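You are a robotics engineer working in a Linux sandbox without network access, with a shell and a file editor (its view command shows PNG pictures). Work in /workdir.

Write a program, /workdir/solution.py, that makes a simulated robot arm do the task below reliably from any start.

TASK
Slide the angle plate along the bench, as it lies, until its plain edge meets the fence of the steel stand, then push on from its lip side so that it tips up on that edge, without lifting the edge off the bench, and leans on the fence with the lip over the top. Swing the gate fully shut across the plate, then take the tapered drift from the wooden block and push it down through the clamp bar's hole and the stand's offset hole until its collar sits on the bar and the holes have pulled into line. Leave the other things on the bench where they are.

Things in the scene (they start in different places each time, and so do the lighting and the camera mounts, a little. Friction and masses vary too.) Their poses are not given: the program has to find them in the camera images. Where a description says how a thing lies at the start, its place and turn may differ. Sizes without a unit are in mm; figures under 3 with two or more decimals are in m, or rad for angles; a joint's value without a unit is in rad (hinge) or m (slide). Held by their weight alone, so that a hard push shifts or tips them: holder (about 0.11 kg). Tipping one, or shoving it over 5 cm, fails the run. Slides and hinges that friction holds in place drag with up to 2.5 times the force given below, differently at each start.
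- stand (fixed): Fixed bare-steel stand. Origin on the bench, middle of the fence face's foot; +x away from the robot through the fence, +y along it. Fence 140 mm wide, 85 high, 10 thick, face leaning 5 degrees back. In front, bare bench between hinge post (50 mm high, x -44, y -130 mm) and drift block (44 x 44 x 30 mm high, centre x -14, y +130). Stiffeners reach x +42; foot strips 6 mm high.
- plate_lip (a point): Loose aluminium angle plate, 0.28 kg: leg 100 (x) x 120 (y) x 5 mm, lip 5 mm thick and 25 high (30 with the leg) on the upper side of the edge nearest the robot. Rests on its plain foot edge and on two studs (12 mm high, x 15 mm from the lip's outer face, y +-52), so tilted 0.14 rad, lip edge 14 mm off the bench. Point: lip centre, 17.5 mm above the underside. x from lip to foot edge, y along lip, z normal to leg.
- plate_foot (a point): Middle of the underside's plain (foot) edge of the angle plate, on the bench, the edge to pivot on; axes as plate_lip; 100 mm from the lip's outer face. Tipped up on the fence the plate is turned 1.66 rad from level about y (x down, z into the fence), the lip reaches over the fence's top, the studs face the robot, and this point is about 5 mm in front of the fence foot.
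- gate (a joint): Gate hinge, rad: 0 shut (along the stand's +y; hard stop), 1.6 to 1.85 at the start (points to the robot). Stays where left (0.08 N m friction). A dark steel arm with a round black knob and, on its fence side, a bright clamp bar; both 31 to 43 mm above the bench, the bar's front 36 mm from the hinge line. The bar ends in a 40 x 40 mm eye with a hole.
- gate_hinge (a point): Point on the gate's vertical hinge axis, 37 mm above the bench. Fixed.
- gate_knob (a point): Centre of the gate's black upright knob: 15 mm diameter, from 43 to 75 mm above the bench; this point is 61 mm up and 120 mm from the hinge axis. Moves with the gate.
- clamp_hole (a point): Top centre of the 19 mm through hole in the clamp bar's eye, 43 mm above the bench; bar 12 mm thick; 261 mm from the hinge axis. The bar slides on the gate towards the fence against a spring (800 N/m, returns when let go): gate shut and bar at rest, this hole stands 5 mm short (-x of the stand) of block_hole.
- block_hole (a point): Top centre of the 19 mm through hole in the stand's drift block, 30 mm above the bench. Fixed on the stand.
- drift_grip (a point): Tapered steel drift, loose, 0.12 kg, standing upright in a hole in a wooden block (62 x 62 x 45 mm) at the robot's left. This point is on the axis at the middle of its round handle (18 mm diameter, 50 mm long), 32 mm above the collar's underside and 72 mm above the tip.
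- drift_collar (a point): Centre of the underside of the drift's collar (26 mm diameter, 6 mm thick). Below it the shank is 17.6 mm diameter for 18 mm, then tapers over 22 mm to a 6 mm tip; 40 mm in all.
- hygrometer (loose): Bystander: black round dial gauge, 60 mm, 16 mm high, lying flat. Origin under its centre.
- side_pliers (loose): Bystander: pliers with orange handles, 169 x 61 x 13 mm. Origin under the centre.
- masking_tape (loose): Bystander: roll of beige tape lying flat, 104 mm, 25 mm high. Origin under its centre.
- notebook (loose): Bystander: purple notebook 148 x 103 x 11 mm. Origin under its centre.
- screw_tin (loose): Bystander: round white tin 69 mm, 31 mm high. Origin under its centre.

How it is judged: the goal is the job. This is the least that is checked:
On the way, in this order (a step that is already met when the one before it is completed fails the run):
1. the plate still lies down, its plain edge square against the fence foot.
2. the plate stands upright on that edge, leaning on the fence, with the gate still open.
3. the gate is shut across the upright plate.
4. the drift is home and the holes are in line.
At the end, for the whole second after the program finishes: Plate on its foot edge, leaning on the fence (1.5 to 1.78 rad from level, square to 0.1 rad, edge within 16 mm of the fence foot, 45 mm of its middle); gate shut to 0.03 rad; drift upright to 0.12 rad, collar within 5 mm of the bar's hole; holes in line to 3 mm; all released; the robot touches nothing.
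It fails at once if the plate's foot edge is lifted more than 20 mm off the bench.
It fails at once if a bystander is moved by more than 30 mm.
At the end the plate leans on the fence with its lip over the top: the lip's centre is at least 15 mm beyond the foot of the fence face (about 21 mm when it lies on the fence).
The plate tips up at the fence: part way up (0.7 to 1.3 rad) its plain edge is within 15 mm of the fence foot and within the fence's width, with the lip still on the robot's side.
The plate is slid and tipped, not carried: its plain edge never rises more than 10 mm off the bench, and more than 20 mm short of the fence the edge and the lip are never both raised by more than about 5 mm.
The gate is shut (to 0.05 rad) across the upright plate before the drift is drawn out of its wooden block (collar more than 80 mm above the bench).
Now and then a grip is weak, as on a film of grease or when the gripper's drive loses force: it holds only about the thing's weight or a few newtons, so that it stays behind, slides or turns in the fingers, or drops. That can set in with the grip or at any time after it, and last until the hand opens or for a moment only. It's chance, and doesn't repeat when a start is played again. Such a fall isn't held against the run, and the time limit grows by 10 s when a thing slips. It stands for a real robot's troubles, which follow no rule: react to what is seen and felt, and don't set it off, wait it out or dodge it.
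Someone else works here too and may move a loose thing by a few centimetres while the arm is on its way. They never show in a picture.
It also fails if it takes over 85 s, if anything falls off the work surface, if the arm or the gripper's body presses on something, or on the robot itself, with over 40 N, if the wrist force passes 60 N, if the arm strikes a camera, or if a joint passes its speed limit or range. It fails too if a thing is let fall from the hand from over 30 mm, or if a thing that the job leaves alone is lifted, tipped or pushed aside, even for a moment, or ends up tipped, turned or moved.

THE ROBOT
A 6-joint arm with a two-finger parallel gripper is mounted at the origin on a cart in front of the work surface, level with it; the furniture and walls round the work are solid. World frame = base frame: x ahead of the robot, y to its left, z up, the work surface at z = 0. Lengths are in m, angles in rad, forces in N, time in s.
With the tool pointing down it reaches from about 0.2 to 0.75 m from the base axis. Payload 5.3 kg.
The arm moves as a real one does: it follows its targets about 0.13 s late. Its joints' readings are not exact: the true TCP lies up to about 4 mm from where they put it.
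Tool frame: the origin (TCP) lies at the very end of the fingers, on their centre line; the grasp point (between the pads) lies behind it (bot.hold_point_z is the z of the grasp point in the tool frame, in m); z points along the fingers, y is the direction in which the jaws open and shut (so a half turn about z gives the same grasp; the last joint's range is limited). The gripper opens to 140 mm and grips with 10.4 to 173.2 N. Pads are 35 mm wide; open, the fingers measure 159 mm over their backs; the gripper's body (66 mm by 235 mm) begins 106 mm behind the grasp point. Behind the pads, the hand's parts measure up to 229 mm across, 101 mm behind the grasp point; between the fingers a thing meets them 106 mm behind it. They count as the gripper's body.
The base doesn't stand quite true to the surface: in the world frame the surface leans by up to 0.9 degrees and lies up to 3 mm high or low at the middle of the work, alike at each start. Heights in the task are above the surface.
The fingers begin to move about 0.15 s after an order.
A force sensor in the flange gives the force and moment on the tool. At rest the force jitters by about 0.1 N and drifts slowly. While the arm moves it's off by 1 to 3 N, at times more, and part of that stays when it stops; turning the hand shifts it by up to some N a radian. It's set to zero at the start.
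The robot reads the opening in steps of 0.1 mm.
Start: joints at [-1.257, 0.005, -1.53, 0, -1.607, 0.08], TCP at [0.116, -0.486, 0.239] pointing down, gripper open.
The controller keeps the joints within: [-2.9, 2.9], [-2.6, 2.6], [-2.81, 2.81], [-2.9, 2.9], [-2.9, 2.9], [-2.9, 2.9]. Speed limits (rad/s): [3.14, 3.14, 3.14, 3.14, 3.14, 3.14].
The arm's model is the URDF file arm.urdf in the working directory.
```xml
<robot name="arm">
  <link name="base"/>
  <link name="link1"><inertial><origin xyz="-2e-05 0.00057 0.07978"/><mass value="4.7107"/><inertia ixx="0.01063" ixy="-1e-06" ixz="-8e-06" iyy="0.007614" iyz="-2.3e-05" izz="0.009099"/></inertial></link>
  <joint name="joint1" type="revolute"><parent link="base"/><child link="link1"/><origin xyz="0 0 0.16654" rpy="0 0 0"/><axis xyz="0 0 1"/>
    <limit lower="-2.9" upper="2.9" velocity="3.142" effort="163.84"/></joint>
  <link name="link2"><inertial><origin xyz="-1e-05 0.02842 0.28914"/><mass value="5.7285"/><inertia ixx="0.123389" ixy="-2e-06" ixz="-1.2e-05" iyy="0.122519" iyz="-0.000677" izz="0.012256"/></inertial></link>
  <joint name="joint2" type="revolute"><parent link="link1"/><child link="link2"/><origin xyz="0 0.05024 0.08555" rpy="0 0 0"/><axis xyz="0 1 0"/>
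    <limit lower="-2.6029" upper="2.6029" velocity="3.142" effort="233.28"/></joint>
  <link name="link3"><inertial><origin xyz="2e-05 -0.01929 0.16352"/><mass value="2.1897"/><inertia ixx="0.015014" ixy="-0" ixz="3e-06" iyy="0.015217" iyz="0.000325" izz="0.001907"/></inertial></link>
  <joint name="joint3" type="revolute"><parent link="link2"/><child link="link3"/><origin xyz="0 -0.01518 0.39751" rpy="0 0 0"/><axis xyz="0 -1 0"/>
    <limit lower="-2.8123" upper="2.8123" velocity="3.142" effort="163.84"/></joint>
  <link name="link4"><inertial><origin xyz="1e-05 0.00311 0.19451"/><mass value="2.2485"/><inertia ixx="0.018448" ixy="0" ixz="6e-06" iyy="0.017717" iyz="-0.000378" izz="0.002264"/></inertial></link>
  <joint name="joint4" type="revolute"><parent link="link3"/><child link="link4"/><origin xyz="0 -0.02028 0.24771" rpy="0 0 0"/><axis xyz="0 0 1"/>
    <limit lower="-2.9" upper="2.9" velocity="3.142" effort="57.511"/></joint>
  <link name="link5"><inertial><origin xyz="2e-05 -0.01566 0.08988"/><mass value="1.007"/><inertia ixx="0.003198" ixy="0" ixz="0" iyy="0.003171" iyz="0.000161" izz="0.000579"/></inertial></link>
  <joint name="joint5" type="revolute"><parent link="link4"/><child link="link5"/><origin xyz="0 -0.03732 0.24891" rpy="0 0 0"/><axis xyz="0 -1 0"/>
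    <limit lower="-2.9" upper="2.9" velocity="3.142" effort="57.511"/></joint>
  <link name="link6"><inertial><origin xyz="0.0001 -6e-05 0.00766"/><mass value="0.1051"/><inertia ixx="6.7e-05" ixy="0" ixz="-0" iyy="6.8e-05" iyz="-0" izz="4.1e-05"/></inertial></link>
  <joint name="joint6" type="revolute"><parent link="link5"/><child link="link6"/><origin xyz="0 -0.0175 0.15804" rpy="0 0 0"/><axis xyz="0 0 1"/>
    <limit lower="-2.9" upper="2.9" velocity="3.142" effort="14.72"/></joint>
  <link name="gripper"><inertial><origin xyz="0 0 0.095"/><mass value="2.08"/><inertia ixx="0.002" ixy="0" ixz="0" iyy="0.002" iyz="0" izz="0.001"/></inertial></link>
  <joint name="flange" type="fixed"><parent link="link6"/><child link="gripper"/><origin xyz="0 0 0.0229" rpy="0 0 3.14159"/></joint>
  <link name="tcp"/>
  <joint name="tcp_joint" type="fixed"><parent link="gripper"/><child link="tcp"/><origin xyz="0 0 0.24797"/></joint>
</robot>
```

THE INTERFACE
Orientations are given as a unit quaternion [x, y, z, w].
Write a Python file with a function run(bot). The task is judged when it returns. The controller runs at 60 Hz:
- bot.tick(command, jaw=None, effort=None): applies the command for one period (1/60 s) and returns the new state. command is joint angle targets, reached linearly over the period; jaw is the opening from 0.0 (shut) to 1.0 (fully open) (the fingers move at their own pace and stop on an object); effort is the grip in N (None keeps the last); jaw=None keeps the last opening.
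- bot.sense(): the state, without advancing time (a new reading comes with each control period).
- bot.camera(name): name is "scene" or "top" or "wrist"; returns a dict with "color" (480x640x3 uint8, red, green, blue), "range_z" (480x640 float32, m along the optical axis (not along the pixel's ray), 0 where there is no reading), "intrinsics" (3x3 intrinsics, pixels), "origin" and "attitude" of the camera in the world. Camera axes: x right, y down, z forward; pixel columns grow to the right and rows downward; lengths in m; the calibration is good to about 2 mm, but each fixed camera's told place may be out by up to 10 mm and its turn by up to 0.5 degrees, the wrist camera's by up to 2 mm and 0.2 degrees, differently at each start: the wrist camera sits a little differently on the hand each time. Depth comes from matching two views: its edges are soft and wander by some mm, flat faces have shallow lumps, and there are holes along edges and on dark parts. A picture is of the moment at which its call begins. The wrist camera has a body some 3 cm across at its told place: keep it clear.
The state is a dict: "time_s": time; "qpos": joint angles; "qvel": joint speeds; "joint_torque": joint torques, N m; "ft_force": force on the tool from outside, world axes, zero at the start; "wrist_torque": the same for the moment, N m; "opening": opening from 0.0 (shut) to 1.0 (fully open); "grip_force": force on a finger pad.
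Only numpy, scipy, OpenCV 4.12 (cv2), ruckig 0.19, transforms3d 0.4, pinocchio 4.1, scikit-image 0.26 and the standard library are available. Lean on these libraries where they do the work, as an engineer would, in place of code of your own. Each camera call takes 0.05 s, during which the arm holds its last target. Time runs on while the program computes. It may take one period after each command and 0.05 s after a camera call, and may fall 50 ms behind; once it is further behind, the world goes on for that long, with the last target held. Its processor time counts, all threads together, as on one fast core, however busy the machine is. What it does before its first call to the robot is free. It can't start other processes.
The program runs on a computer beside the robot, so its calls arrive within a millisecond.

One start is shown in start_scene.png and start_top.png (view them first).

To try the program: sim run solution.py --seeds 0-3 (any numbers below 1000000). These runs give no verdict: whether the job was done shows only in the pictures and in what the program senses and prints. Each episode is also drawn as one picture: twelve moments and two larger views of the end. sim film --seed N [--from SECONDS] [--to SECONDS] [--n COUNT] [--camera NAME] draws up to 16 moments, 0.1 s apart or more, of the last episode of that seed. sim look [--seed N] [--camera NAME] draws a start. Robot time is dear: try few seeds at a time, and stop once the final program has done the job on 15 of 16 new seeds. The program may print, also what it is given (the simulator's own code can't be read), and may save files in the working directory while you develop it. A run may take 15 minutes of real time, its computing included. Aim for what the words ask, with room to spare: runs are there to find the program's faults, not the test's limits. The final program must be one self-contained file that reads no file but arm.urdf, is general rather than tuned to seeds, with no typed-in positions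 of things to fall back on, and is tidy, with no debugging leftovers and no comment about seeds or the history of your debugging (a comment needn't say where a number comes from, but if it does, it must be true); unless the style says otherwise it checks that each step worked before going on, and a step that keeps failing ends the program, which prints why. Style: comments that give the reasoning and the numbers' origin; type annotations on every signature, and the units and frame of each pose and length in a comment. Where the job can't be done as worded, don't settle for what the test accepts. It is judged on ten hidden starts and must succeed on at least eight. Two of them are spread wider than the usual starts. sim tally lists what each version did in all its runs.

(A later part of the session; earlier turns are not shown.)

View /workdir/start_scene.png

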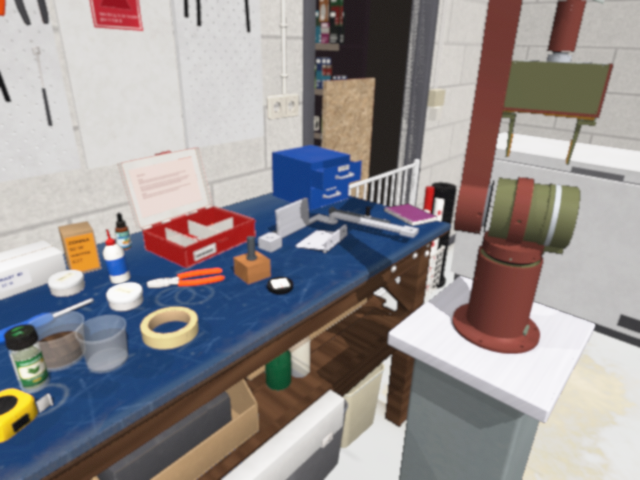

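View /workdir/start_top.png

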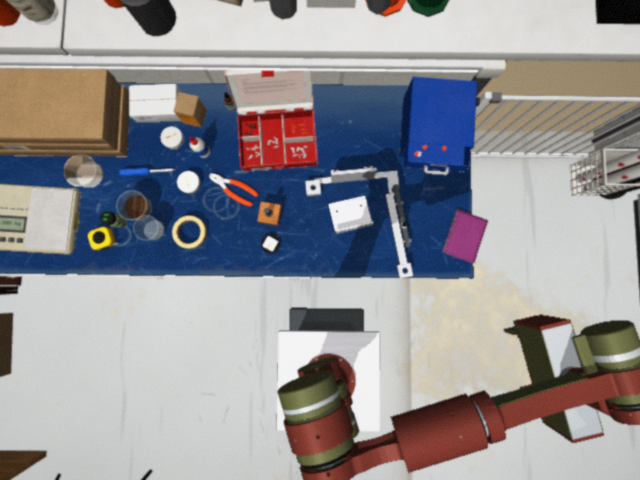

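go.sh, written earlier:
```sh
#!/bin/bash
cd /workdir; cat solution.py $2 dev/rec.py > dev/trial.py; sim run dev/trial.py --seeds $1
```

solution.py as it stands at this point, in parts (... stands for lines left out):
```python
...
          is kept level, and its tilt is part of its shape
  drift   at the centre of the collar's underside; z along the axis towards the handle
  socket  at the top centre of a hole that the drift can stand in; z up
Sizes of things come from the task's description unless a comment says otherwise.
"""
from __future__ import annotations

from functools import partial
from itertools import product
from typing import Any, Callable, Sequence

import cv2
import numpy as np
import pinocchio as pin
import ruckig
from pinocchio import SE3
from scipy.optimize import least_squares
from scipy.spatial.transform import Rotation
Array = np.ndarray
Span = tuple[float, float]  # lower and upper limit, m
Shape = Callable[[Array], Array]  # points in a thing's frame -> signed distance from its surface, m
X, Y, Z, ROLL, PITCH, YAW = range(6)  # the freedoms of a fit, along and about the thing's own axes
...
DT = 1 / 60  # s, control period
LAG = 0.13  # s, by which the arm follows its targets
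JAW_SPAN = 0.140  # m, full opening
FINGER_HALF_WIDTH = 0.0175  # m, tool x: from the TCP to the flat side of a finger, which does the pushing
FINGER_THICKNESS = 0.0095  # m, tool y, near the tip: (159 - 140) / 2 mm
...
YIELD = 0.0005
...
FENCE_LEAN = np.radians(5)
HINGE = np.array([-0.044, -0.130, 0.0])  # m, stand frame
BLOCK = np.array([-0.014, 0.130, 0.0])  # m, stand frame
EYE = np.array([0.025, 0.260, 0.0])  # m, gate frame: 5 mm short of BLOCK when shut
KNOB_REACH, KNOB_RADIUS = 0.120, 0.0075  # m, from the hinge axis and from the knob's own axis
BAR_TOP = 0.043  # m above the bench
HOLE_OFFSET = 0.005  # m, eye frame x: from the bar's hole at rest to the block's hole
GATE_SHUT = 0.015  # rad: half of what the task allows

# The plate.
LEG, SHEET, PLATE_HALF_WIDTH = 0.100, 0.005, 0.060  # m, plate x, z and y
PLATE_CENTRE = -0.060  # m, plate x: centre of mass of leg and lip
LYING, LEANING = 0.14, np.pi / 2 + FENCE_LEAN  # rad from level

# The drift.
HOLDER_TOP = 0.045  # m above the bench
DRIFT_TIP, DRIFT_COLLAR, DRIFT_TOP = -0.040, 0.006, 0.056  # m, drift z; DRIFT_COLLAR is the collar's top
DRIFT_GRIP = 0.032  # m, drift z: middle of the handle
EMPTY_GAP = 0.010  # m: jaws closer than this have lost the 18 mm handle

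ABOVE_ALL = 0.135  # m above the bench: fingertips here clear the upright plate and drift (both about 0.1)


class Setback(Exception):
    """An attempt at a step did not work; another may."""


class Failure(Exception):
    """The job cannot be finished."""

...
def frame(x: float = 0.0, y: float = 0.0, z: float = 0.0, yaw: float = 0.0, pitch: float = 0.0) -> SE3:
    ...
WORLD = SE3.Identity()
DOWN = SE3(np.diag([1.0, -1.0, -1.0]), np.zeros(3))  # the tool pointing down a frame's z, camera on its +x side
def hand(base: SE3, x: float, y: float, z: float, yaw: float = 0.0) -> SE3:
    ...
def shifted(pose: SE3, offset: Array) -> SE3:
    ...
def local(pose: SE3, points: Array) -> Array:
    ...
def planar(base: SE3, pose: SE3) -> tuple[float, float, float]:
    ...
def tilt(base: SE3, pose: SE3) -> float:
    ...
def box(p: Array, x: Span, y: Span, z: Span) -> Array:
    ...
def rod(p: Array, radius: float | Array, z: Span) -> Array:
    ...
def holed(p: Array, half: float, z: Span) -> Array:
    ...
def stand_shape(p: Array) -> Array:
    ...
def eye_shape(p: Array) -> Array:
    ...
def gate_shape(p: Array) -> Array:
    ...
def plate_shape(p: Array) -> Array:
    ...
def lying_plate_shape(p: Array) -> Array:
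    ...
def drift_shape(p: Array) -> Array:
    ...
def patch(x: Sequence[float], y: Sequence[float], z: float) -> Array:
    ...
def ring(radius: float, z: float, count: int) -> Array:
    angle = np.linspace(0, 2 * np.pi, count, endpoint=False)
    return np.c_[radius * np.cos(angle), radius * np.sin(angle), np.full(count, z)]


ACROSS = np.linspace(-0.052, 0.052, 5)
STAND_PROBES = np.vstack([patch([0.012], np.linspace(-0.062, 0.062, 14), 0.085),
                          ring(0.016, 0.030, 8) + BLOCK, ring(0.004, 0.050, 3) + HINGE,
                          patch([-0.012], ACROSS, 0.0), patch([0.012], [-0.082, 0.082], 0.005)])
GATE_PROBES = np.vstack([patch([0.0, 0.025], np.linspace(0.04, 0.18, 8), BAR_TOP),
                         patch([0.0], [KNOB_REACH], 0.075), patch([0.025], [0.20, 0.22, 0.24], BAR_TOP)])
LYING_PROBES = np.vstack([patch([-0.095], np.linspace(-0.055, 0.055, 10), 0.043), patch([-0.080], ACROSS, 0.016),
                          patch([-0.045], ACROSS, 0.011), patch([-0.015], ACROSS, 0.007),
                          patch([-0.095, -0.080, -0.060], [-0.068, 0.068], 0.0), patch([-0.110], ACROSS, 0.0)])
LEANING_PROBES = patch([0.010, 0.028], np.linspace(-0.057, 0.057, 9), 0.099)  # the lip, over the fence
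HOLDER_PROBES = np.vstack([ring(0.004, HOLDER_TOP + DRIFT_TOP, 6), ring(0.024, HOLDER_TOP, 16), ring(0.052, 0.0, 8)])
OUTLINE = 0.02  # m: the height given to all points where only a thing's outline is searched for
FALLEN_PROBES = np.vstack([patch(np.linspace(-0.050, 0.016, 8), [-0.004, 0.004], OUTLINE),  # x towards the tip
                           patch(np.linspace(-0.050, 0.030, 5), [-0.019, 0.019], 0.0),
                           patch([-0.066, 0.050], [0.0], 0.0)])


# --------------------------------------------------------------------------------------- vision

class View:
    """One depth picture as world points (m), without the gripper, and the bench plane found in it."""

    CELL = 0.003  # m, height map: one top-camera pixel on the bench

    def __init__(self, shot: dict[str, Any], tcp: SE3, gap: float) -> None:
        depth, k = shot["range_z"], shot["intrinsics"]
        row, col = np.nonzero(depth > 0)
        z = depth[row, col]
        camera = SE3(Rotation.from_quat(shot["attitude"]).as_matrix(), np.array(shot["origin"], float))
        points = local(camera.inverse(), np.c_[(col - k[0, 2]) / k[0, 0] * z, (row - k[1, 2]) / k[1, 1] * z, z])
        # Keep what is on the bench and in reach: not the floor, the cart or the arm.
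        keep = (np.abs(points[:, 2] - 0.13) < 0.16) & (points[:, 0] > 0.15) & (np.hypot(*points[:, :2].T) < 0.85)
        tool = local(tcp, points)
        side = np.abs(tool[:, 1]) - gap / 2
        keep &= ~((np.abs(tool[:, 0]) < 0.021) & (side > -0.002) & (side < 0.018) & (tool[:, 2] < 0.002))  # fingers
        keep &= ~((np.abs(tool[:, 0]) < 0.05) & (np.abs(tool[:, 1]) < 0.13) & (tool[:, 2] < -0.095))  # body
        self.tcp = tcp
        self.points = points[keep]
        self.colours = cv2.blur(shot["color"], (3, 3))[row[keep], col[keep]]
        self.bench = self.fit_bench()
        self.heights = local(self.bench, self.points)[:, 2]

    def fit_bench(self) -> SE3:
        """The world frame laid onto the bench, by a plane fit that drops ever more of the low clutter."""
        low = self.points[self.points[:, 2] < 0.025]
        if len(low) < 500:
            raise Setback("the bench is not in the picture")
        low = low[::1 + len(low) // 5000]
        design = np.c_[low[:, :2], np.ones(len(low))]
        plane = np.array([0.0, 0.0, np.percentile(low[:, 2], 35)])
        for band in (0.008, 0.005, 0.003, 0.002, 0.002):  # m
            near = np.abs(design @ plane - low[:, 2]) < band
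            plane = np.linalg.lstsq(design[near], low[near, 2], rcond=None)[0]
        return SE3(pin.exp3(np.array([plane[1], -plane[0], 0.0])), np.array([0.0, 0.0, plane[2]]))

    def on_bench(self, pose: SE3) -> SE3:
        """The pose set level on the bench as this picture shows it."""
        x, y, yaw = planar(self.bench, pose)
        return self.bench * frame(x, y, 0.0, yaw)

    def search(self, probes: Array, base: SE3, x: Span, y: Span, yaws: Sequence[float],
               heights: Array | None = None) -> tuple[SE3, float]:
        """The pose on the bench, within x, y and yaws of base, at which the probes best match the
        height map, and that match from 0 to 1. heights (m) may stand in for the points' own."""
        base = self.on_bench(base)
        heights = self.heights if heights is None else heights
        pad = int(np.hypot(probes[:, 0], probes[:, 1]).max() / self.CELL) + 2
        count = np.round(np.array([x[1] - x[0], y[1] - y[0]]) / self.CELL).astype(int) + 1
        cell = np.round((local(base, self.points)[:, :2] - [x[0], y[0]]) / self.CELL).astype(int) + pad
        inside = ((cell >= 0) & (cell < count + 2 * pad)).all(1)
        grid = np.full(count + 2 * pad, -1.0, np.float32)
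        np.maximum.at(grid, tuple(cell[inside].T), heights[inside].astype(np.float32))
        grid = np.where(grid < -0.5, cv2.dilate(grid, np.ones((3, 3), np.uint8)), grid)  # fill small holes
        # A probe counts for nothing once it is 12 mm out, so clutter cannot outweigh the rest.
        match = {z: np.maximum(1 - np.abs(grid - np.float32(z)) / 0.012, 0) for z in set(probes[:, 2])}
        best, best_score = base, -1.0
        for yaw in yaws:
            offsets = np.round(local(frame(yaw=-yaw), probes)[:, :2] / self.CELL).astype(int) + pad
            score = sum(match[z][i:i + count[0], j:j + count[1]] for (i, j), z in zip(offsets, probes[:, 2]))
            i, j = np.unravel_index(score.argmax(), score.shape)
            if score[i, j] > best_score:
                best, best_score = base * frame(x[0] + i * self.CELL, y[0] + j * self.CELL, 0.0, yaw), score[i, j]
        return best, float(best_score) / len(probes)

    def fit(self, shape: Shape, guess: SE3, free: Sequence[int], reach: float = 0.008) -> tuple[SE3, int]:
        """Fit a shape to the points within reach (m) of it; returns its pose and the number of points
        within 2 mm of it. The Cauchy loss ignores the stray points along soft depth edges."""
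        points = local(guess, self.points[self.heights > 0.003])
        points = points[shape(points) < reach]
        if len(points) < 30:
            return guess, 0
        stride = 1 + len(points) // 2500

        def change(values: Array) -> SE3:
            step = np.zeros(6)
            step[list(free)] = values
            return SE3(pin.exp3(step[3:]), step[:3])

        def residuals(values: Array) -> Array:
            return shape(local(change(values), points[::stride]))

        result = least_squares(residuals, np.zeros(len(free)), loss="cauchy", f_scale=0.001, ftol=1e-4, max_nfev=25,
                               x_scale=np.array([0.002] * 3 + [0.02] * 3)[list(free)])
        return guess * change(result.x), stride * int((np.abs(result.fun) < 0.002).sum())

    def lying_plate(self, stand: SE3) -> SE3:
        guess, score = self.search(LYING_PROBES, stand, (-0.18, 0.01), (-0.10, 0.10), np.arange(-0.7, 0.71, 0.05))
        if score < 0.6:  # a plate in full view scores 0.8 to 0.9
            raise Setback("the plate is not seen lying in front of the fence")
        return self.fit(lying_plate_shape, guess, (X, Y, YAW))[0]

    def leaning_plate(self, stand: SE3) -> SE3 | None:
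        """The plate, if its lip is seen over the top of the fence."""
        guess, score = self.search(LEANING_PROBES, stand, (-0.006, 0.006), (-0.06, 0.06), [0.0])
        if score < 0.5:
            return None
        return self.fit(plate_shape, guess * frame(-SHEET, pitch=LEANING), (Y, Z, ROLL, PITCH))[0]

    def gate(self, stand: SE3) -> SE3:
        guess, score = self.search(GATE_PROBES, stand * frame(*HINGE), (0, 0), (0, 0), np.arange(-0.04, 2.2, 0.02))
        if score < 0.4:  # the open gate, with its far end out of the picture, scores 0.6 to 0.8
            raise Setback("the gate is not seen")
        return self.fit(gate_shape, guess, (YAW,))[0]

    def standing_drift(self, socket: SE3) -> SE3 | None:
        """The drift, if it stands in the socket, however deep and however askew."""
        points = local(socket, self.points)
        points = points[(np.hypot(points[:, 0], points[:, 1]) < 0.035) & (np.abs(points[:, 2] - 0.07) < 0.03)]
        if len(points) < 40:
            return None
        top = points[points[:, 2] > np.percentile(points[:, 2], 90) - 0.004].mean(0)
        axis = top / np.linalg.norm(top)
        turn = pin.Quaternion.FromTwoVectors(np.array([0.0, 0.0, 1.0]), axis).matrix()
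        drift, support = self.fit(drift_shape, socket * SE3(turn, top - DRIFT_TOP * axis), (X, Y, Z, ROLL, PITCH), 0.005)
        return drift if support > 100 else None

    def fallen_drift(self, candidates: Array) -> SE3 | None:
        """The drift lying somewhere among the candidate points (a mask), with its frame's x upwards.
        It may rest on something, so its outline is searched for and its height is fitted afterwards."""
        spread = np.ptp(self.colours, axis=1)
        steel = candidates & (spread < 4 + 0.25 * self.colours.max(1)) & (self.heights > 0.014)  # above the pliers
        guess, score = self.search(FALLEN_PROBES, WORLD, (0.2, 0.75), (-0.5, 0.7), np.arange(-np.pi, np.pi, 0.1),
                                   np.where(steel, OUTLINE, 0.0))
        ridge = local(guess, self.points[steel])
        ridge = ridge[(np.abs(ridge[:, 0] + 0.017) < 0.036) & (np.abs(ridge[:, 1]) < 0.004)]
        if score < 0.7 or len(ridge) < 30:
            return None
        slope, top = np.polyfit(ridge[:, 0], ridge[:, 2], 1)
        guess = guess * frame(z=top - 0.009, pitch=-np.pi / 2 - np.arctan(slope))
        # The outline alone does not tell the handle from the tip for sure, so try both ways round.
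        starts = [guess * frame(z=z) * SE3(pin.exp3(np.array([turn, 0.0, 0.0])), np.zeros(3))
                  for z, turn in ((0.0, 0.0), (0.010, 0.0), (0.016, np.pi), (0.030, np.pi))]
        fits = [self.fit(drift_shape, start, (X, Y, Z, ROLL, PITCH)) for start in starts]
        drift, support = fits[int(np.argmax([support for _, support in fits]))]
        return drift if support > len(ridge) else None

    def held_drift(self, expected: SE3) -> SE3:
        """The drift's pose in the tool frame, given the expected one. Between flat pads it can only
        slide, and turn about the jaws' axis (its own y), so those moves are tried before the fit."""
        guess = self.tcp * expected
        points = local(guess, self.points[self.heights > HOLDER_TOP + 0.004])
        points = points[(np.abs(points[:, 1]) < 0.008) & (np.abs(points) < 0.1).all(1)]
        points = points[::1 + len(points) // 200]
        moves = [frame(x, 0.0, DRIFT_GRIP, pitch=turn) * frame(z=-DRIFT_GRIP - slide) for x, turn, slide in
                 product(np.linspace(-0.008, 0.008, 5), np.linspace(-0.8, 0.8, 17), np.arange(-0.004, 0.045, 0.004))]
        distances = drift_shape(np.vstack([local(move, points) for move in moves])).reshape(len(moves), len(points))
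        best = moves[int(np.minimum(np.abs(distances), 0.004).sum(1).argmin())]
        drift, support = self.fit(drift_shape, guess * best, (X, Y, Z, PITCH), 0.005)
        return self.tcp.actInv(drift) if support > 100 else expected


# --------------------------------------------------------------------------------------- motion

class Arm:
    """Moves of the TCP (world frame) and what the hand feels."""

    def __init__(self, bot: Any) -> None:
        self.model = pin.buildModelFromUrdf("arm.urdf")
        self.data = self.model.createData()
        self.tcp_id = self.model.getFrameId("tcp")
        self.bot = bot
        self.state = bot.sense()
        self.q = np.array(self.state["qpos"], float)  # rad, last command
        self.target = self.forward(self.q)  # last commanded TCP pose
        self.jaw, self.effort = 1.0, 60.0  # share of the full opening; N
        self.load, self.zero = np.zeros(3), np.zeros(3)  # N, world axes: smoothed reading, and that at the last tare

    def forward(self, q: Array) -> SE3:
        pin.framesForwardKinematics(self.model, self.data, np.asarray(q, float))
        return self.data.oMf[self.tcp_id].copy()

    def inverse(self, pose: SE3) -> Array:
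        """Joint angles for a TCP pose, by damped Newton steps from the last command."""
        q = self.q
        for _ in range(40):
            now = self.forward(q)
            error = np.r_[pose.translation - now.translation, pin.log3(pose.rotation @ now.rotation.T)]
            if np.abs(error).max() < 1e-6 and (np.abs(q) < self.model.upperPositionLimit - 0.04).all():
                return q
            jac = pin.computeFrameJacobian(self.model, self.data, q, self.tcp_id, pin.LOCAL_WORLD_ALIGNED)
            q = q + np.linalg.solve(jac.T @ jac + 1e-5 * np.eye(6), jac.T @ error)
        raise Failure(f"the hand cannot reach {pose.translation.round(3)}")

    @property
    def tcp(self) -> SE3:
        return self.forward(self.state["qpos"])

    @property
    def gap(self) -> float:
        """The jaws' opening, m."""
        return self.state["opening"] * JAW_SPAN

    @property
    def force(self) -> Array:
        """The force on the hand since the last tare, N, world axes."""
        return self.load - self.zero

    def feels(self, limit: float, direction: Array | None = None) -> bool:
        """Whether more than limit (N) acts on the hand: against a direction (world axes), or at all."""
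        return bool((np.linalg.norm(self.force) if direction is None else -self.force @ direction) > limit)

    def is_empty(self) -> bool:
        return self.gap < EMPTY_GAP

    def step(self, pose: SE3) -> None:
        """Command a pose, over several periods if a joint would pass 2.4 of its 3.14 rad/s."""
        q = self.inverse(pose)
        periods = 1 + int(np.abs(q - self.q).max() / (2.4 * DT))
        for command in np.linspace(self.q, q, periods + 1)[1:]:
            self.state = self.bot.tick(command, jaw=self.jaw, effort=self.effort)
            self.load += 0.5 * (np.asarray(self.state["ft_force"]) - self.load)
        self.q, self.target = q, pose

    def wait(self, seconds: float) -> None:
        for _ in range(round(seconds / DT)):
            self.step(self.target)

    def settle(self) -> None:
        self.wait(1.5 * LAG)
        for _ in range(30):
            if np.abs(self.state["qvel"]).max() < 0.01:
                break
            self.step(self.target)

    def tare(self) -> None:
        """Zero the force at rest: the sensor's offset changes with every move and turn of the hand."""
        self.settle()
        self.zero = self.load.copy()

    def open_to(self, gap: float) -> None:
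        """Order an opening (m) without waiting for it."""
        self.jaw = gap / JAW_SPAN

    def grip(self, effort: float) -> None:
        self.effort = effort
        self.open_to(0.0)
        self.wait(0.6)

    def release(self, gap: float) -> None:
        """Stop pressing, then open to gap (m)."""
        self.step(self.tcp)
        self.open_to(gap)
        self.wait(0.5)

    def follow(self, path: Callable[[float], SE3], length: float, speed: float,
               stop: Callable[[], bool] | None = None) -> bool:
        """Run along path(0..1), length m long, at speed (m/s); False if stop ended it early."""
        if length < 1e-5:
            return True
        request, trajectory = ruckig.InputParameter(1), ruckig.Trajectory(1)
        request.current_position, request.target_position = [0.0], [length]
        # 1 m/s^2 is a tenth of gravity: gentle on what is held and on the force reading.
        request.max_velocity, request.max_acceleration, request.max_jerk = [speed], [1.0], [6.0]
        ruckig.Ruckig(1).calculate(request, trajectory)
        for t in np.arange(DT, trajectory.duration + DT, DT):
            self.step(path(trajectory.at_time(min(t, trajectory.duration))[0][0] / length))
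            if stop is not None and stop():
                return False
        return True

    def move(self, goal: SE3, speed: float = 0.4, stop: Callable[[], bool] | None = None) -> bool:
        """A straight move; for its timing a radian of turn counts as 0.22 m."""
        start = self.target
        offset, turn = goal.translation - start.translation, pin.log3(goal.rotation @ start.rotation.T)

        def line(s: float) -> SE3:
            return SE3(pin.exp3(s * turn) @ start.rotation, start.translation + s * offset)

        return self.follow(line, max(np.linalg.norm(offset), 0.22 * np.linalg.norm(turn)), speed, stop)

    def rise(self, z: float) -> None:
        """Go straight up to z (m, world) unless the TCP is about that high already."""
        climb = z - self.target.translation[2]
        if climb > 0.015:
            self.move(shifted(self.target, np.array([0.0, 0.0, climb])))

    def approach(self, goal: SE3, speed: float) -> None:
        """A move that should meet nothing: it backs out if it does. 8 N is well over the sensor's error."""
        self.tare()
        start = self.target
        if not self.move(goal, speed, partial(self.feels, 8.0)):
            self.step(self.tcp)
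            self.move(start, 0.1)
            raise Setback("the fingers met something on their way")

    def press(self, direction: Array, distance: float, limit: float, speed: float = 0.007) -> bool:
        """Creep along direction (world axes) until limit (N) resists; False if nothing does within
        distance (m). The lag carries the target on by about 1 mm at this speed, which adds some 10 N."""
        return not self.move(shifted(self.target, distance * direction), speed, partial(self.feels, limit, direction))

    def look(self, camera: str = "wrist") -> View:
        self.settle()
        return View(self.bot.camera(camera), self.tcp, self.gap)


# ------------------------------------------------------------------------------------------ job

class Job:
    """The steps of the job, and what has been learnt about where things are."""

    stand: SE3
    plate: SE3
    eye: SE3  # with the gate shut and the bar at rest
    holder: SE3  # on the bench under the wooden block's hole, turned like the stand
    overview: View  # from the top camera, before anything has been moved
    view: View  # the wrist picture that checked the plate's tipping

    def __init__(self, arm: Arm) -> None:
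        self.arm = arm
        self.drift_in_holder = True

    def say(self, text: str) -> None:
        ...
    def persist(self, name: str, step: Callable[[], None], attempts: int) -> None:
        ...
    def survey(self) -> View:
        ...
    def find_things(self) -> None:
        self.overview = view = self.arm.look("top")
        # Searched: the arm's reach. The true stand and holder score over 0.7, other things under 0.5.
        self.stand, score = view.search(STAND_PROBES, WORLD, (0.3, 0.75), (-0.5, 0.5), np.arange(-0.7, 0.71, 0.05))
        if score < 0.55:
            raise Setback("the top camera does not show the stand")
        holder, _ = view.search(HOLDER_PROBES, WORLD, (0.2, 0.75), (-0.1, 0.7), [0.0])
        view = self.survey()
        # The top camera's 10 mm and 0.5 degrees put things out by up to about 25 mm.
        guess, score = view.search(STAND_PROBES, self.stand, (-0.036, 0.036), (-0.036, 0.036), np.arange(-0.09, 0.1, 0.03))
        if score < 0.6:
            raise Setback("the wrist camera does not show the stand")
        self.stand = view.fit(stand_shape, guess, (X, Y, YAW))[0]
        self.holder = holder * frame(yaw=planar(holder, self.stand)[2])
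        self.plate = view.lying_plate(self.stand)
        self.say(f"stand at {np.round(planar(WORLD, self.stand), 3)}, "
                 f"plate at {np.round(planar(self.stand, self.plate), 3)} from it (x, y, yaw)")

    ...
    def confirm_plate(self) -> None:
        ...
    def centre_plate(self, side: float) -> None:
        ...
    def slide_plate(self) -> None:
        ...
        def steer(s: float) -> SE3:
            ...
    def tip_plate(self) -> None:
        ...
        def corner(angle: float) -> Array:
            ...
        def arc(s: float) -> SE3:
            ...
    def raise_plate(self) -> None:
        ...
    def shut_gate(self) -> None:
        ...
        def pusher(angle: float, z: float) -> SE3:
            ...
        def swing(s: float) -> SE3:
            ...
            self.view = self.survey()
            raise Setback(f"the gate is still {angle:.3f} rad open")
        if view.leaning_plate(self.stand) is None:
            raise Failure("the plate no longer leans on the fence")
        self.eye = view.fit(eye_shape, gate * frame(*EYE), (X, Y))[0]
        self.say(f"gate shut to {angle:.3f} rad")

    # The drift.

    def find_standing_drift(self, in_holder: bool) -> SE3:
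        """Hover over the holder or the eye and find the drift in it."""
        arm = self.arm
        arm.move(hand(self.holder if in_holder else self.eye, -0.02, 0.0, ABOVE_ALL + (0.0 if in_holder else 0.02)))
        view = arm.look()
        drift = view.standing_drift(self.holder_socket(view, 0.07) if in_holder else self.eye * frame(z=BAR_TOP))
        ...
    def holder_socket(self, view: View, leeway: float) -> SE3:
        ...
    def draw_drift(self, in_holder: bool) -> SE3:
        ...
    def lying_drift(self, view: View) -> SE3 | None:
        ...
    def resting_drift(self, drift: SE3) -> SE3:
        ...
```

```bash
cd /workdir; python3 - <<'EOF'
s=open('solution.py').read()
s=s[:s.index("    # The drift.\n\n    def find_standing_drift")]
s+='''    # The drift, standing.

    def holder_socket(self, view: View, leeway: float) -> SE3:
        """The holder's hole, searched for within leeway (m) of where it was last seen."""
        holder, score = view.search(HOLDER_PROBES, self.holder, (-leeway, leeway), (-leeway, leeway), [0.0])
        if score > 0.55:  # the block's own probes, without the drift's, are worth 0.8
            self.holder = holder
        return self.holder * frame(z=HOLDER_TOP)

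    def draw_drift(self) -> SE3:
        """Take the standing drift by its handle and draw it out; returns its pose in the tool frame.
        The fingertips stay 4 mm above the collar, so if the grip is weak they can still push on that."""
        arm = self.arm
        in_holder = self.place is Place.HOLDER
        arm.move(hand(self.holder, -0.02, 0.0, ABOVE_ALL) if in_holder else hand(self.eye, -0.02, 0.0, ABOVE_ALL + 0.02))
        view = arm.look()
        drift = view.standing_drift(self.holder_socket(view, 0.07) if in_holder else self.eye * frame(z=BAR_TOP))
        if drift is None:
            self.place = Place.UNKNOWN
            raise Setback("it is not standing where it was")
        if tilt(self.stand, drift) < 0.08:  # within the fit's error of upright
            drift = SE3(self.stand.rotation, (drift * frame(z=DRIFT_GRIP)).translation) * frame(z=-DRIFT_GRIP)
        arm.move(hand(drift, 0.0, 0.0, DRIFT_TOP + 0.02))
        arm.approach(hand(drift, 0.0, 0.0, DRIFT_COLLAR + 0.004), 0.08)
        seen, support = arm.look().fit(drift_shape, drift, (X, Y, Z), 0.005)
        if support < 1000 or np.linalg.norm(seen.translation - drift.translation) > 0.005:  # 3000 in full view
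            raise Setback("it has been moved")
        grasp = hand(seen, 0.0, 0.0, DRIFT_COLLAR + 0.004)
        arm.move(grasp, 0.05)
        arm.grip(60.0)

        # See that it comes along while its tip is still in the hole, where it can simply be put back.
        expected, axis = arm.tcp.actInv(seen), seen.rotation[:, 2]
        arm.move(shifted(grasp, 0.028 * axis), 0.1)
        held = arm.look().held_drift(expected)
        slip, squeeze = np.linalg.norm(held.translation - expected.translation), arm.state["grip_force"]
        if slip > 0.004 or squeeze < arm.effort / 3 or arm.is_empty():
            arm.tare()
            arm.press(-axis, max(0.028 - slip, 0.0), 5.0, 0.03)
            arm.release(0.06)
            raise Setback(f"weak grip ({slip * 1000:.0f} mm of slip, {squeeze:.0f} N on the pads)")
        arm.move(shifted(grasp, 0.075 * axis), 0.15)
        return held

    # The drift, fallen.

    def lying_drift(self, view: View) -> SE3 | None:
        """The drift lying anywhere in a picture. The stand, the shut gate and the plate are grey too."""
        candidates = view.heights > 0.01
        points = local(self.stand, view.points[candidates])
        rear = box(points, (0.0, 0.045), (-0.075, 0.075), (0.0, 0.11))  # the stiffeners
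        plate = plate_shape(local(self.stand.actInv(self.plate), points))
        candidates[candidates] = np.minimum.reduce([rear, plate, stand_shape(points), gate_shape(points - HINGE)]) > 0.005
        return view.fallen_drift(candidates)

    def search_drift(self) -> None:
        """Find out where the drift has got to, and shut the gate again if its fall has knocked it."""
        arm = self.arm
        self.view = view = self.survey()
        if view.standing_drift(self.eye * frame(z=BAR_TOP)) is not None:
            self.place = Place.EYE
            return
        if planar(self.stand, view.gate(self.stand))[2] > GATE_SHUT:
            self.persist("shutting the gate", self.shut_gate, 3)
        x, y, _ = planar(self.stand, self.holder)
        # From 0.27 m up a picture covers about 0.7 m of the bench's length.
        lookouts = [hand(self.stand, -0.1, (y + BLOCK[1]) / 2, 0.27), hand(self.stand, x - 0.08, y, 0.27),
                    hand(self.stand, -0.1, -0.1, 0.27)]
        for lookout in [None, *lookouts]:
            if lookout is not None:
                arm.move(lookout)
                view = arm.look()
            if view.standing_drift(self.holder_socket(view, 0.15)) is not None:
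                self.place = Place.HOLDER
                return
            fallen = self.lying_drift(view)
            if fallen is not None:
                self.place, self.fallen = Place.BENCH, fallen
                return
        raise Setback("it is nowhere to be seen")

    def watch_fallen(self) -> View:
        """Follow the fallen drift from close above until two pictures in a row agree: it may roll."""
        for _ in range(8):
            x, y, _ = planar(self.stand, self.fallen)
            self.arm.move(hand(self.stand, x - 0.05, y, ABOVE_ALL))
            view = self.arm.look()
            before, seen = self.fallen, self.lying_drift(view)
            if seen is None:
                raise Setback("the fallen drift is no longer seen")
            self.fallen = seen
            if np.linalg.norm(seen.translation - before.translation) < 0.004:
                return view
        raise Setback("the fallen drift keeps rolling")

    def move_fallen(self, view: View, spot: SE3) -> None:
        """Pick the fallen drift up from above and lay it on spot, its tip along that frame's x."""
        arm, drift = self.arm, self.fallen
        heading = planar(self.stand, drift)[2]
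        # Of the two ways round, take the one that leaves the last joint nearer its middle.
        radial = np.arctan2(drift.translation[1], drift.translation[0]) - planar(WORLD, self.stand)[2]
        yaw = radial + (heading - radial + np.pi / 2) % np.pi - np.pi / 2
        others = view.points[(view.heights > 0.004) & (drift_shape(local(drift, view.points)) > 0.004)]

        def grasp(along: float) -> SE3:
            """The hand astride the handle at drift z = along (m), fingertips 7 mm below its axis."""
            x, y, z = local(self.stand, (drift * frame(z=along)).translation)
            return hand(self.stand, x, y, z - 0.007, yaw)

        def crowding(option: tuple[float, float]) -> int:
            """How much else (in scores of points) is where the fingers would go, for (along, gap) in m."""
            tool = np.abs(local(grasp(option[0]), others) + [0.0, 0.0, 0.05])
            return int(((tool < [0.020, option[1] / 2 + 0.013, 0.052]).all(1)).sum()) // 20

        along, gap = min(product((DRIFT_GRIP, 0.045, 0.058), (0.042, 0.028)), key=crowding)
        up = self.stand.rotation[:, 2]
        arm.open_to(gap)
        arm.move(shifted(grasp(along), 0.11 * up))
        arm.move(shifted(grasp(along), 0.03 * up))
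        arm.approach(grasp(along), 0.03)
        arm.grip(60.0)
        arm.rise(0.12)  # m: the drift then passes over the upright plate
        # Turn in two halves, so that the hand goes the way that the last joint allows.
        final = (planar(self.stand, spot)[2] + yaw - heading + np.pi) % (2 * np.pi) - np.pi
        x, y, _ = planar(self.stand, spot * frame(-along))
        arm.move(hand(self.stand, x, y, 0.12, (yaw + final) / 2), 0.3)
        if arm.is_empty():
            raise Setback("it slipped out of the fingers")
        arm.move(hand(self.stand, x, y, 0.05, final), 0.3)
        arm.tare()
        if not arm.move(hand(self.stand, x, y, 0.012, final), 0.04, partial(arm.feels, 4.0, -up)):
            arm.step(arm.tcp)
        else:
            arm.press(-up, 0.016, 3.0, 0.01)
        arm.release(0.05)
        arm.rise(0.06)
        self.fallen = spot * frame(z=0.013, pitch=-np.pi / 2)

    def pick_fallen(self) -> SE3:
        """Take up the fallen drift so that it can be held upright; returns its pose in the tool frame.
        The hand grips leaning 45 degrees towards the handle, and will lean 45 degrees the other way
        with the drift upright. That needs room, so it is done on the bench that the plate has left
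        bare, with the hand leaning to the right and back, away from the stand."""
        arm = self.arm
        spot = self.stand * frame(-0.14, yaw=np.pi / 3)
        view = self.watch_fallen()
        x, y, yaw = planar(spot, self.fallen)
        if np.hypot(x, y) > 0.03 or abs(yaw) > 0.3:
            self.move_fallen(view, spot)
            view = self.watch_fallen()
            x, y, yaw = planar(spot, self.fallen)
            if np.hypot(x, y) > 0.05 or abs(yaw) > 0.5:
                raise Setback("it did not stay where it was laid")
        # The pads' lowest corners go down to the bench, 36 mm from the collar; their other corners
        # then end 11 mm above the collar's underside and will clear the bar.
        corner = FINGER_HALF_WIDTH * np.sqrt(0.5)  # m, both below and behind the TCP
        grasp = view.on_bench(self.fallen * frame(z=0.036)) * frame(corner, 0.0, corner, pitch=-np.pi / 4)
        grasp = hand(grasp, 0.0, 0.0, 0.0, np.pi)  # camera underneath now, so on top over the hole
        up = self.stand.rotation[:, 2]
        arm.open_to(0.05)
        arm.move(shifted(grasp, 0.10 * up))
        arm.move(shifted(grasp, 0.03 * up))
        arm.approach(shifted(grasp, 0.007 * up), 0.04)
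        arm.press(-up, 0.012, 3.0, 0.01)
        arm.step(arm.tcp)
        arm.grip(120.0)  # only 20 mm of the handle is between the pads
        held = arm.tcp.actInv(self.fallen)
        arm.rise(ABOVE_ALL)
        return held

    # The drift, into the holes.

    def upright(self, eye: SE3, at: Sequence[float], held: SE3) -> SE3:
        """The hand pose that puts the drift (held: in the tool frame) upright with its collar at `at`
        (m, eye frame). A hand that has to lean for that leans to the left and back, where there is room."""
        lean = -held.rotation[2, 0]  # sine of the hand's lean towards the drift's +x
        spin = 0.0 if abs(lean) < 0.3 else np.radians(110 if lean > 0 else -70)
        return eye * frame(*at, yaw=spin) * held.inverse()

    def push_home(self, eye: SE3, aim: float, held: SE3) -> float:
        """Push the drift down from just above the bar, at eye x = aim (m), until something stops it;
        returns the collar's height over the bar (m). The hand gives way sideways, so that the block's
        hole guides the taper while that pulls the bar over."""
        arm = self.arm
        at = np.array([aim, 0.0, BAR_TOP - DRIFT_TIP + 0.005])
        arm.move(self.upright(eye, at, held), 0.1)
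        arm.tare()
        seated = 18.0  # N: drawing the bar over measured under 6 N
        for _ in range(round(8.0 / DT)):
            force, tcp = arm.force @ eye.rotation, eye.actInv(arm.tcp)
            fingertip = tcp.translation[2] - FINGER_HALF_WIDTH * abs(tcp.rotation[2, 0])
            if force[2] > seated or fingertip < BAR_TOP + 0.002 or arm.is_empty():
                break
            # Slowly for the last millimetres and under load, or the lag would overshoot the force.
            speed = min(np.interp(at[2] - BAR_TOP, [0.002, 0.008], [0.006, 0.022]), 0.001 * (seated + 4 - force[2]))
            at += DT * np.array([YIELD * force[0], YIELD * force[1], -speed])
            arm.step(self.upright(eye, at, held))
        return local(eye, (arm.tcp * held).translation)[2] - BAR_TOP

    def insert_drift(self, held: SE3) -> None:
        """Carry the drift (held: in the tool frame) to the eye, push it down and let go."""
        arm = self.arm
        # The tip travels 45 mm above the bar: more than the drift can slip down without dropping.
        hover = (0.0, 0.0, BAR_TOP - DRIFT_TIP + 0.045)
        for _ in range(3):
            arm.move(self.upright(self.eye, hover, held), 0.3)
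            if arm.is_empty():
                raise Setback("it slipped out of the fingers")
            # Drift and hole are measured in one picture, so the errors of arm and camera cancel.
            view = arm.look()
            before, held = held, view.held_drift(held)
            if np.linalg.norm(held.translation - before.translation) > 0.004:
                self.say("the drift has shifted in the fingers")
                arm.effort = 150.0
            eye = view.fit(eye_shape, view.on_bench(self.eye), (X, Y))[0]
            # Midway between the two holes the 6 mm tip has most room in both.
            aim = (HOLE_OFFSET + max(planar(eye, self.eye)[0], 0.0)) / 2
            if self.push_home(eye, aim, held) < 0.022 or arm.is_empty():  # the tip is 5 mm into the block
                self.place = Place.EYE
                arm.release(0.06)
                arm.move(arm.target * frame(z=-0.075), 0.2)
                return
            self.say("the drift's tip missed a hole")
            arm.step(arm.tcp)
            arm.move(shifted(arm.target, np.array([0.0, 0.0, 0.03])), 0.1)
        raise Failure("the drift does not go into the holes")

    def pin_gate(self) -> None:
        arm = self.arm
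        arm.open_to(0.06)
        arm.rise(ABOVE_ALL)
        if self.place is Place.UNKNOWN:
            self.search_drift()
        if self.place is Place.BENCH:
            self.place = Place.UNKNOWN
            held = self.pick_fallen()
        else:
            held = self.draw_drift()
            self.place = Place.UNKNOWN
        self.insert_drift(held)

        # With the collar down, the 17.6 mm shank is in both 19 mm holes, so they are in line.
        arm.move(hand(self.eye, -0.02, 0.0, ABOVE_ALL + 0.02))
        socket = self.eye * frame(z=BAR_TOP)
        drift = arm.look().standing_drift(socket)
        if drift is None:
            self.place = Place.UNKNOWN
            raise Setback("it is not in the eye")
        proud, lean = local(socket, drift.translation)[2], tilt(socket, drift)
        report = f"collar {proud * 1000:.1f} mm above the bar, leaning {lean:.2f} rad"
        if proud > 0.0025 or lean > 0.1:
            raise Setback(f"it is not home: {report}")
        self.say(f"drift home: {report}")


def run(bot: Any) -> None:
    job = Job(Arm(bot))
    try:
        job.persist("finding the things", job.find_things, 2)
        job.persist("raising the plate", job.raise_plate, 3)
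        job.persist("shutting the gate", job.shut_gate, 3)
        job.persist("placing the drift", job.pin_gate, 6)
        job.say("done")
    except Failure as why:
        job.say(f"giving up: {why}")
'''
s=s.replace('''class Setback(Exception):''','''class Place(Enum):
    """Where the drift is while the hand does not hold it."""

    HOLDER, EYE, BENCH, UNKNOWN = range(4)


class Setback(Exception):''')
s=s.replace("from functools import partial","from enum import Enum\nfrom functools import partial")
s=s.replace("        self.drift_in_holder = True\n","        self.place = Place.HOLDER\n")
s=s.replace('''    overview: View  # from the top camera, before anything has been moved
    view: View  # the wrist picture that checked the plate's tipping
''','''    fallen: SE3  # the drift while it lies on the bench
    view: View  # the latest survey that shows the gate
''').replace("self.overview = view =","view =")
open('solution.py','w').write(s)
EOF
cat > dev/fake.py <<'EOF'
# kinematics-only check of the recovery poses over a spread of stand poses
import sys; sys.path.insert(0,'.')
from solution import *
np.set_printoptions(precision=2,suppress=True,linewidth=200)
class B:
    def __init__(s): s.q=np.array([-1.257,0.005,-1.53,0,-1.607,0.08]); s.Q=[]; s.t=0
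    def sense(s): return dict(qpos=s.q,qvel=np.zeros(6),ft_force=np.zeros(3),opening=.13,time_s=s.t,grip_force=60)
    def tick(s,c,jaw=None,effort=None): s.q=np.array(c); s.Q.append(s.q); s.t+=DT; return s.sense()
class V:
    points=np.zeros((1,3)); heights=np.zeros(1); bench=WORLD
    on_bench=View.on_bench
lo=np.zeros(6)+9;hi=-lo
for x,y,yaw in product((.52,.66),(-.24,.02),(-.3,.3)):
  for fx,fy,h in((.38,.1,0),(.55,.45,2.),(.36,.4,-2.6),(.5,.2,-1.)):
    b=B();j=Job(Arm(b));j.stand=frame(x,y,0,yaw);j.eye=j.stand*frame(-.019,.13)
    j.fallen=frame(fx,fy,.013,h,-np.pi/2-.08)
    def watch():
        px,py,_=planar(j.stand,j.fallen); j.arm.move(hand(j.stand,px-.05,py,ABOVE_ALL)); return V()
    j.watch_fallen=watch
    try:
        j.arm.move(hand(j.stand,-.125,0,.19)); t=b.t
        held=j.pick_fallen(); qa=b.q
        j.arm.move(j.upright(j.eye,(0,0,.128),held),.3); j.arm.move(j.upright(j.eye,(0,0,.043),held),.3); qb=b.q
        j.arm.move(j.arm.target*frame(z=-.075)); j.arm.move(hand(j.eye,-.02,0,.155))
        Q=np.array(b.Q);lo=np.minimum(lo,Q.min(0));hi=np.maximum(hi,Q.max(0))
        if h==0: print(x,y,yaw,qa,qb,b.q,round(b.t-t,1))
    except Failure as e: print(x,y,yaw,fx,fy,h,e,b.q)
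print(lo,hi)
EOF
OPENBLAS_NUM_THREADS=1 python3 dev/fake.py; dev/go.sh 6-9
```

```text
0.52 -0.24 -0.3 [-1.18 -0.02 -1.95  0.73 -1.55  1.07] [ 0.39  0.34 -1.85 -0.75 -1.35  2.23] [-0.12  0.09 -1.61 -0.   -1.44  0.18] 24.8
0.52 -0.24 0.3 [-1.04  0.54 -1.29  0.53 -1.89  0.77] [ 0.44 -0.3  -2.52 -0.97 -1.    1.94] [-0.19 -0.08 -1.78 -0.   -1.44 -0.49] 25.4
0.52 0.02 -0.3 [-0.72 -0.75 -2.45  0.79 -1.41  1.55] [ 0.75  0.63 -1.42 -0.57 -1.65  2.39] [ 0.36  0.13 -1.57 -0.   -1.44  0.66] 23.1
0.52 0.02 0.3 [-0.76  0.03 -1.91  0.65 -1.65  0.93] [ 0.98  0.14 -2.09 -0.76 -1.31  2.26] [ 0.38 -0.08 -1.78 -0.   -1.44  0.08] 24.0
0.66 -0.24 -0.3 [-0.93  0.14 -1.78  0.8  -1.4   1.25] [ 0.31  0.64 -1.43 -0.77 -1.39  2.1 ] [-0.1   0.45 -1.18 -0.   -1.52  0.2 ] 24.9
0.66 -0.24 0.3 [-0.88  0.73 -0.99  0.63 -1.9   0.97] [ 0.3   0.06 -2.2  -1.04 -0.88  1.92] [-0.15  0.26 -1.41 -0.   -1.47 -0.45] 25.6
0.66 0.02 -0.3 [-0.44 -0.34 -2.22  0.83 -1.09  1.61] [ 0.63  0.93 -0.95 -0.64 -1.72  2.2 ] [ 0.29  0.48 -1.14 -0.   -1.53  0.59] 23.5
0.66 0.02 0.3 [-0.6   0.28 -1.63  0.72 -1.58  1.08] [ 0.76  0.35 -1.84 -0.85 -1.22  2.1 ] [ 0.29  0.26 -1.41 -0.   -1.47 -0.01] 24.4
[-1.26 -0.75 -2.6  -1.04 -1.93 -2.28] [ 1.08  1.   -0.73  1.01 -0.88  2.61]
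seed 6: ran (45.32 s, 4.08 s of it while the program computed)
  peaks (forces smoothed over 0.04 s; joint_speed as a share of its limit): {'wrist_N': 18.34, 'joint_speed': 0.74}
  printed:
      4.9 s  stand at [ 0.57  -0.181 -0.041], plate at [-0.051  0.011 -0.066] from it (x, y, yaw)
     11.5 s  plate against the fence at [-0. -0. -0.]
     19.8 s  plate leans on the fence at 1.66 rad, edge at [-0.005  0.     0.   ]
     29.3 s  gate shut to 0.002 rad
     43.9 s  drift home: collar 0.1 mm above the bar, leaning 0.03 rad
     43.9 s  done
    dev/rec_2711.pkl
seed 7: ran (44.51 s, 2.67 s of it while the program computed)
  peaks (forces smoothed over 0.04 s; joint_speed as a share of its limit): {'wrist_N': 18.14, 'joint_speed': 0.75}
  printed:
      4.1 s  stand at [ 0.619 -0.118 -0.075], plate at [-0.069  0.03   0.13 ] from it (x, y, yaw)
     11.1 s  plate against the fence at [-0.     0.002  0.003]
     19.5 s  plate leans on the fence at 1.65 rad, edge at [-0.005  0.002  0.   ]
     29.1 s  gate shut to 0.002 rad
     43.2 s  drift home: collar 0.2 mm above the bar, leaning 0.02 rad
     43.2 s  done
    dev/rec_18369.pkl
seed 8: ran (43.67 s, 2.78 s of it while the program computed)
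  peaks (forces smoothed over 0.04 s; joint_speed as a share of its limit): {'wrist_N': 18.68, 'joint_speed': 0.74}
  printed:
      3.3 s  stand at [ 0.596 -0.089  0.058], plate at [-0.054  0.003 -0.05 ] from it (x, y, yaw)
     10.2 s  plate against the fence at [-0.    -0.     0.002]
     18.6 s  plate leans on the fence at 1.66 rad, edge at [-0.005  0.001  0.   ]
     28.2 s  gate shut to 0.005 rad
     42.1 s  drift home: collar 0.2 mm above the bar, leaning 0.03 rad
     42.1 s  done
    dev/rec_95494.pkl
seed 9: ran (43.71 s, 2.38 s of it while the program computed)
  peaks (forces smoothed over 0.04 s; joint_speed as a share of its limit): {'wrist_N': 18.25, 'joint_speed': 0.72}
  printed:
      3.6 s  stand at [ 0.636 -0.096  0.059], plate at [-0.058  0.033  0.167] from it (x, y, yaw)
     10.4 s  plate against the fence at [-0.001  0.009  0.001]
     18.6 s  plate leans on the fence at 1.66 rad, edge at [-0.005  0.006  0.   ]
     27.8 s  gate shut to 0.003 rad
     42.2 s  drift home: collar 0.0 mm above the bar, leaning 0.03 rad
     42.2 s  done
    dev/rec_96839.pkl
seed 6 drawn, picture: /workdir/pics/film_10_6.png
seed 7 drawn, picture: /workdir/pics/film_10_7.png
seed 8 drawn, picture: /workdir/pics/film_10_8.png
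seed 9 drawn, picture: /workdir/pics/film_10_9.png
4 run
```

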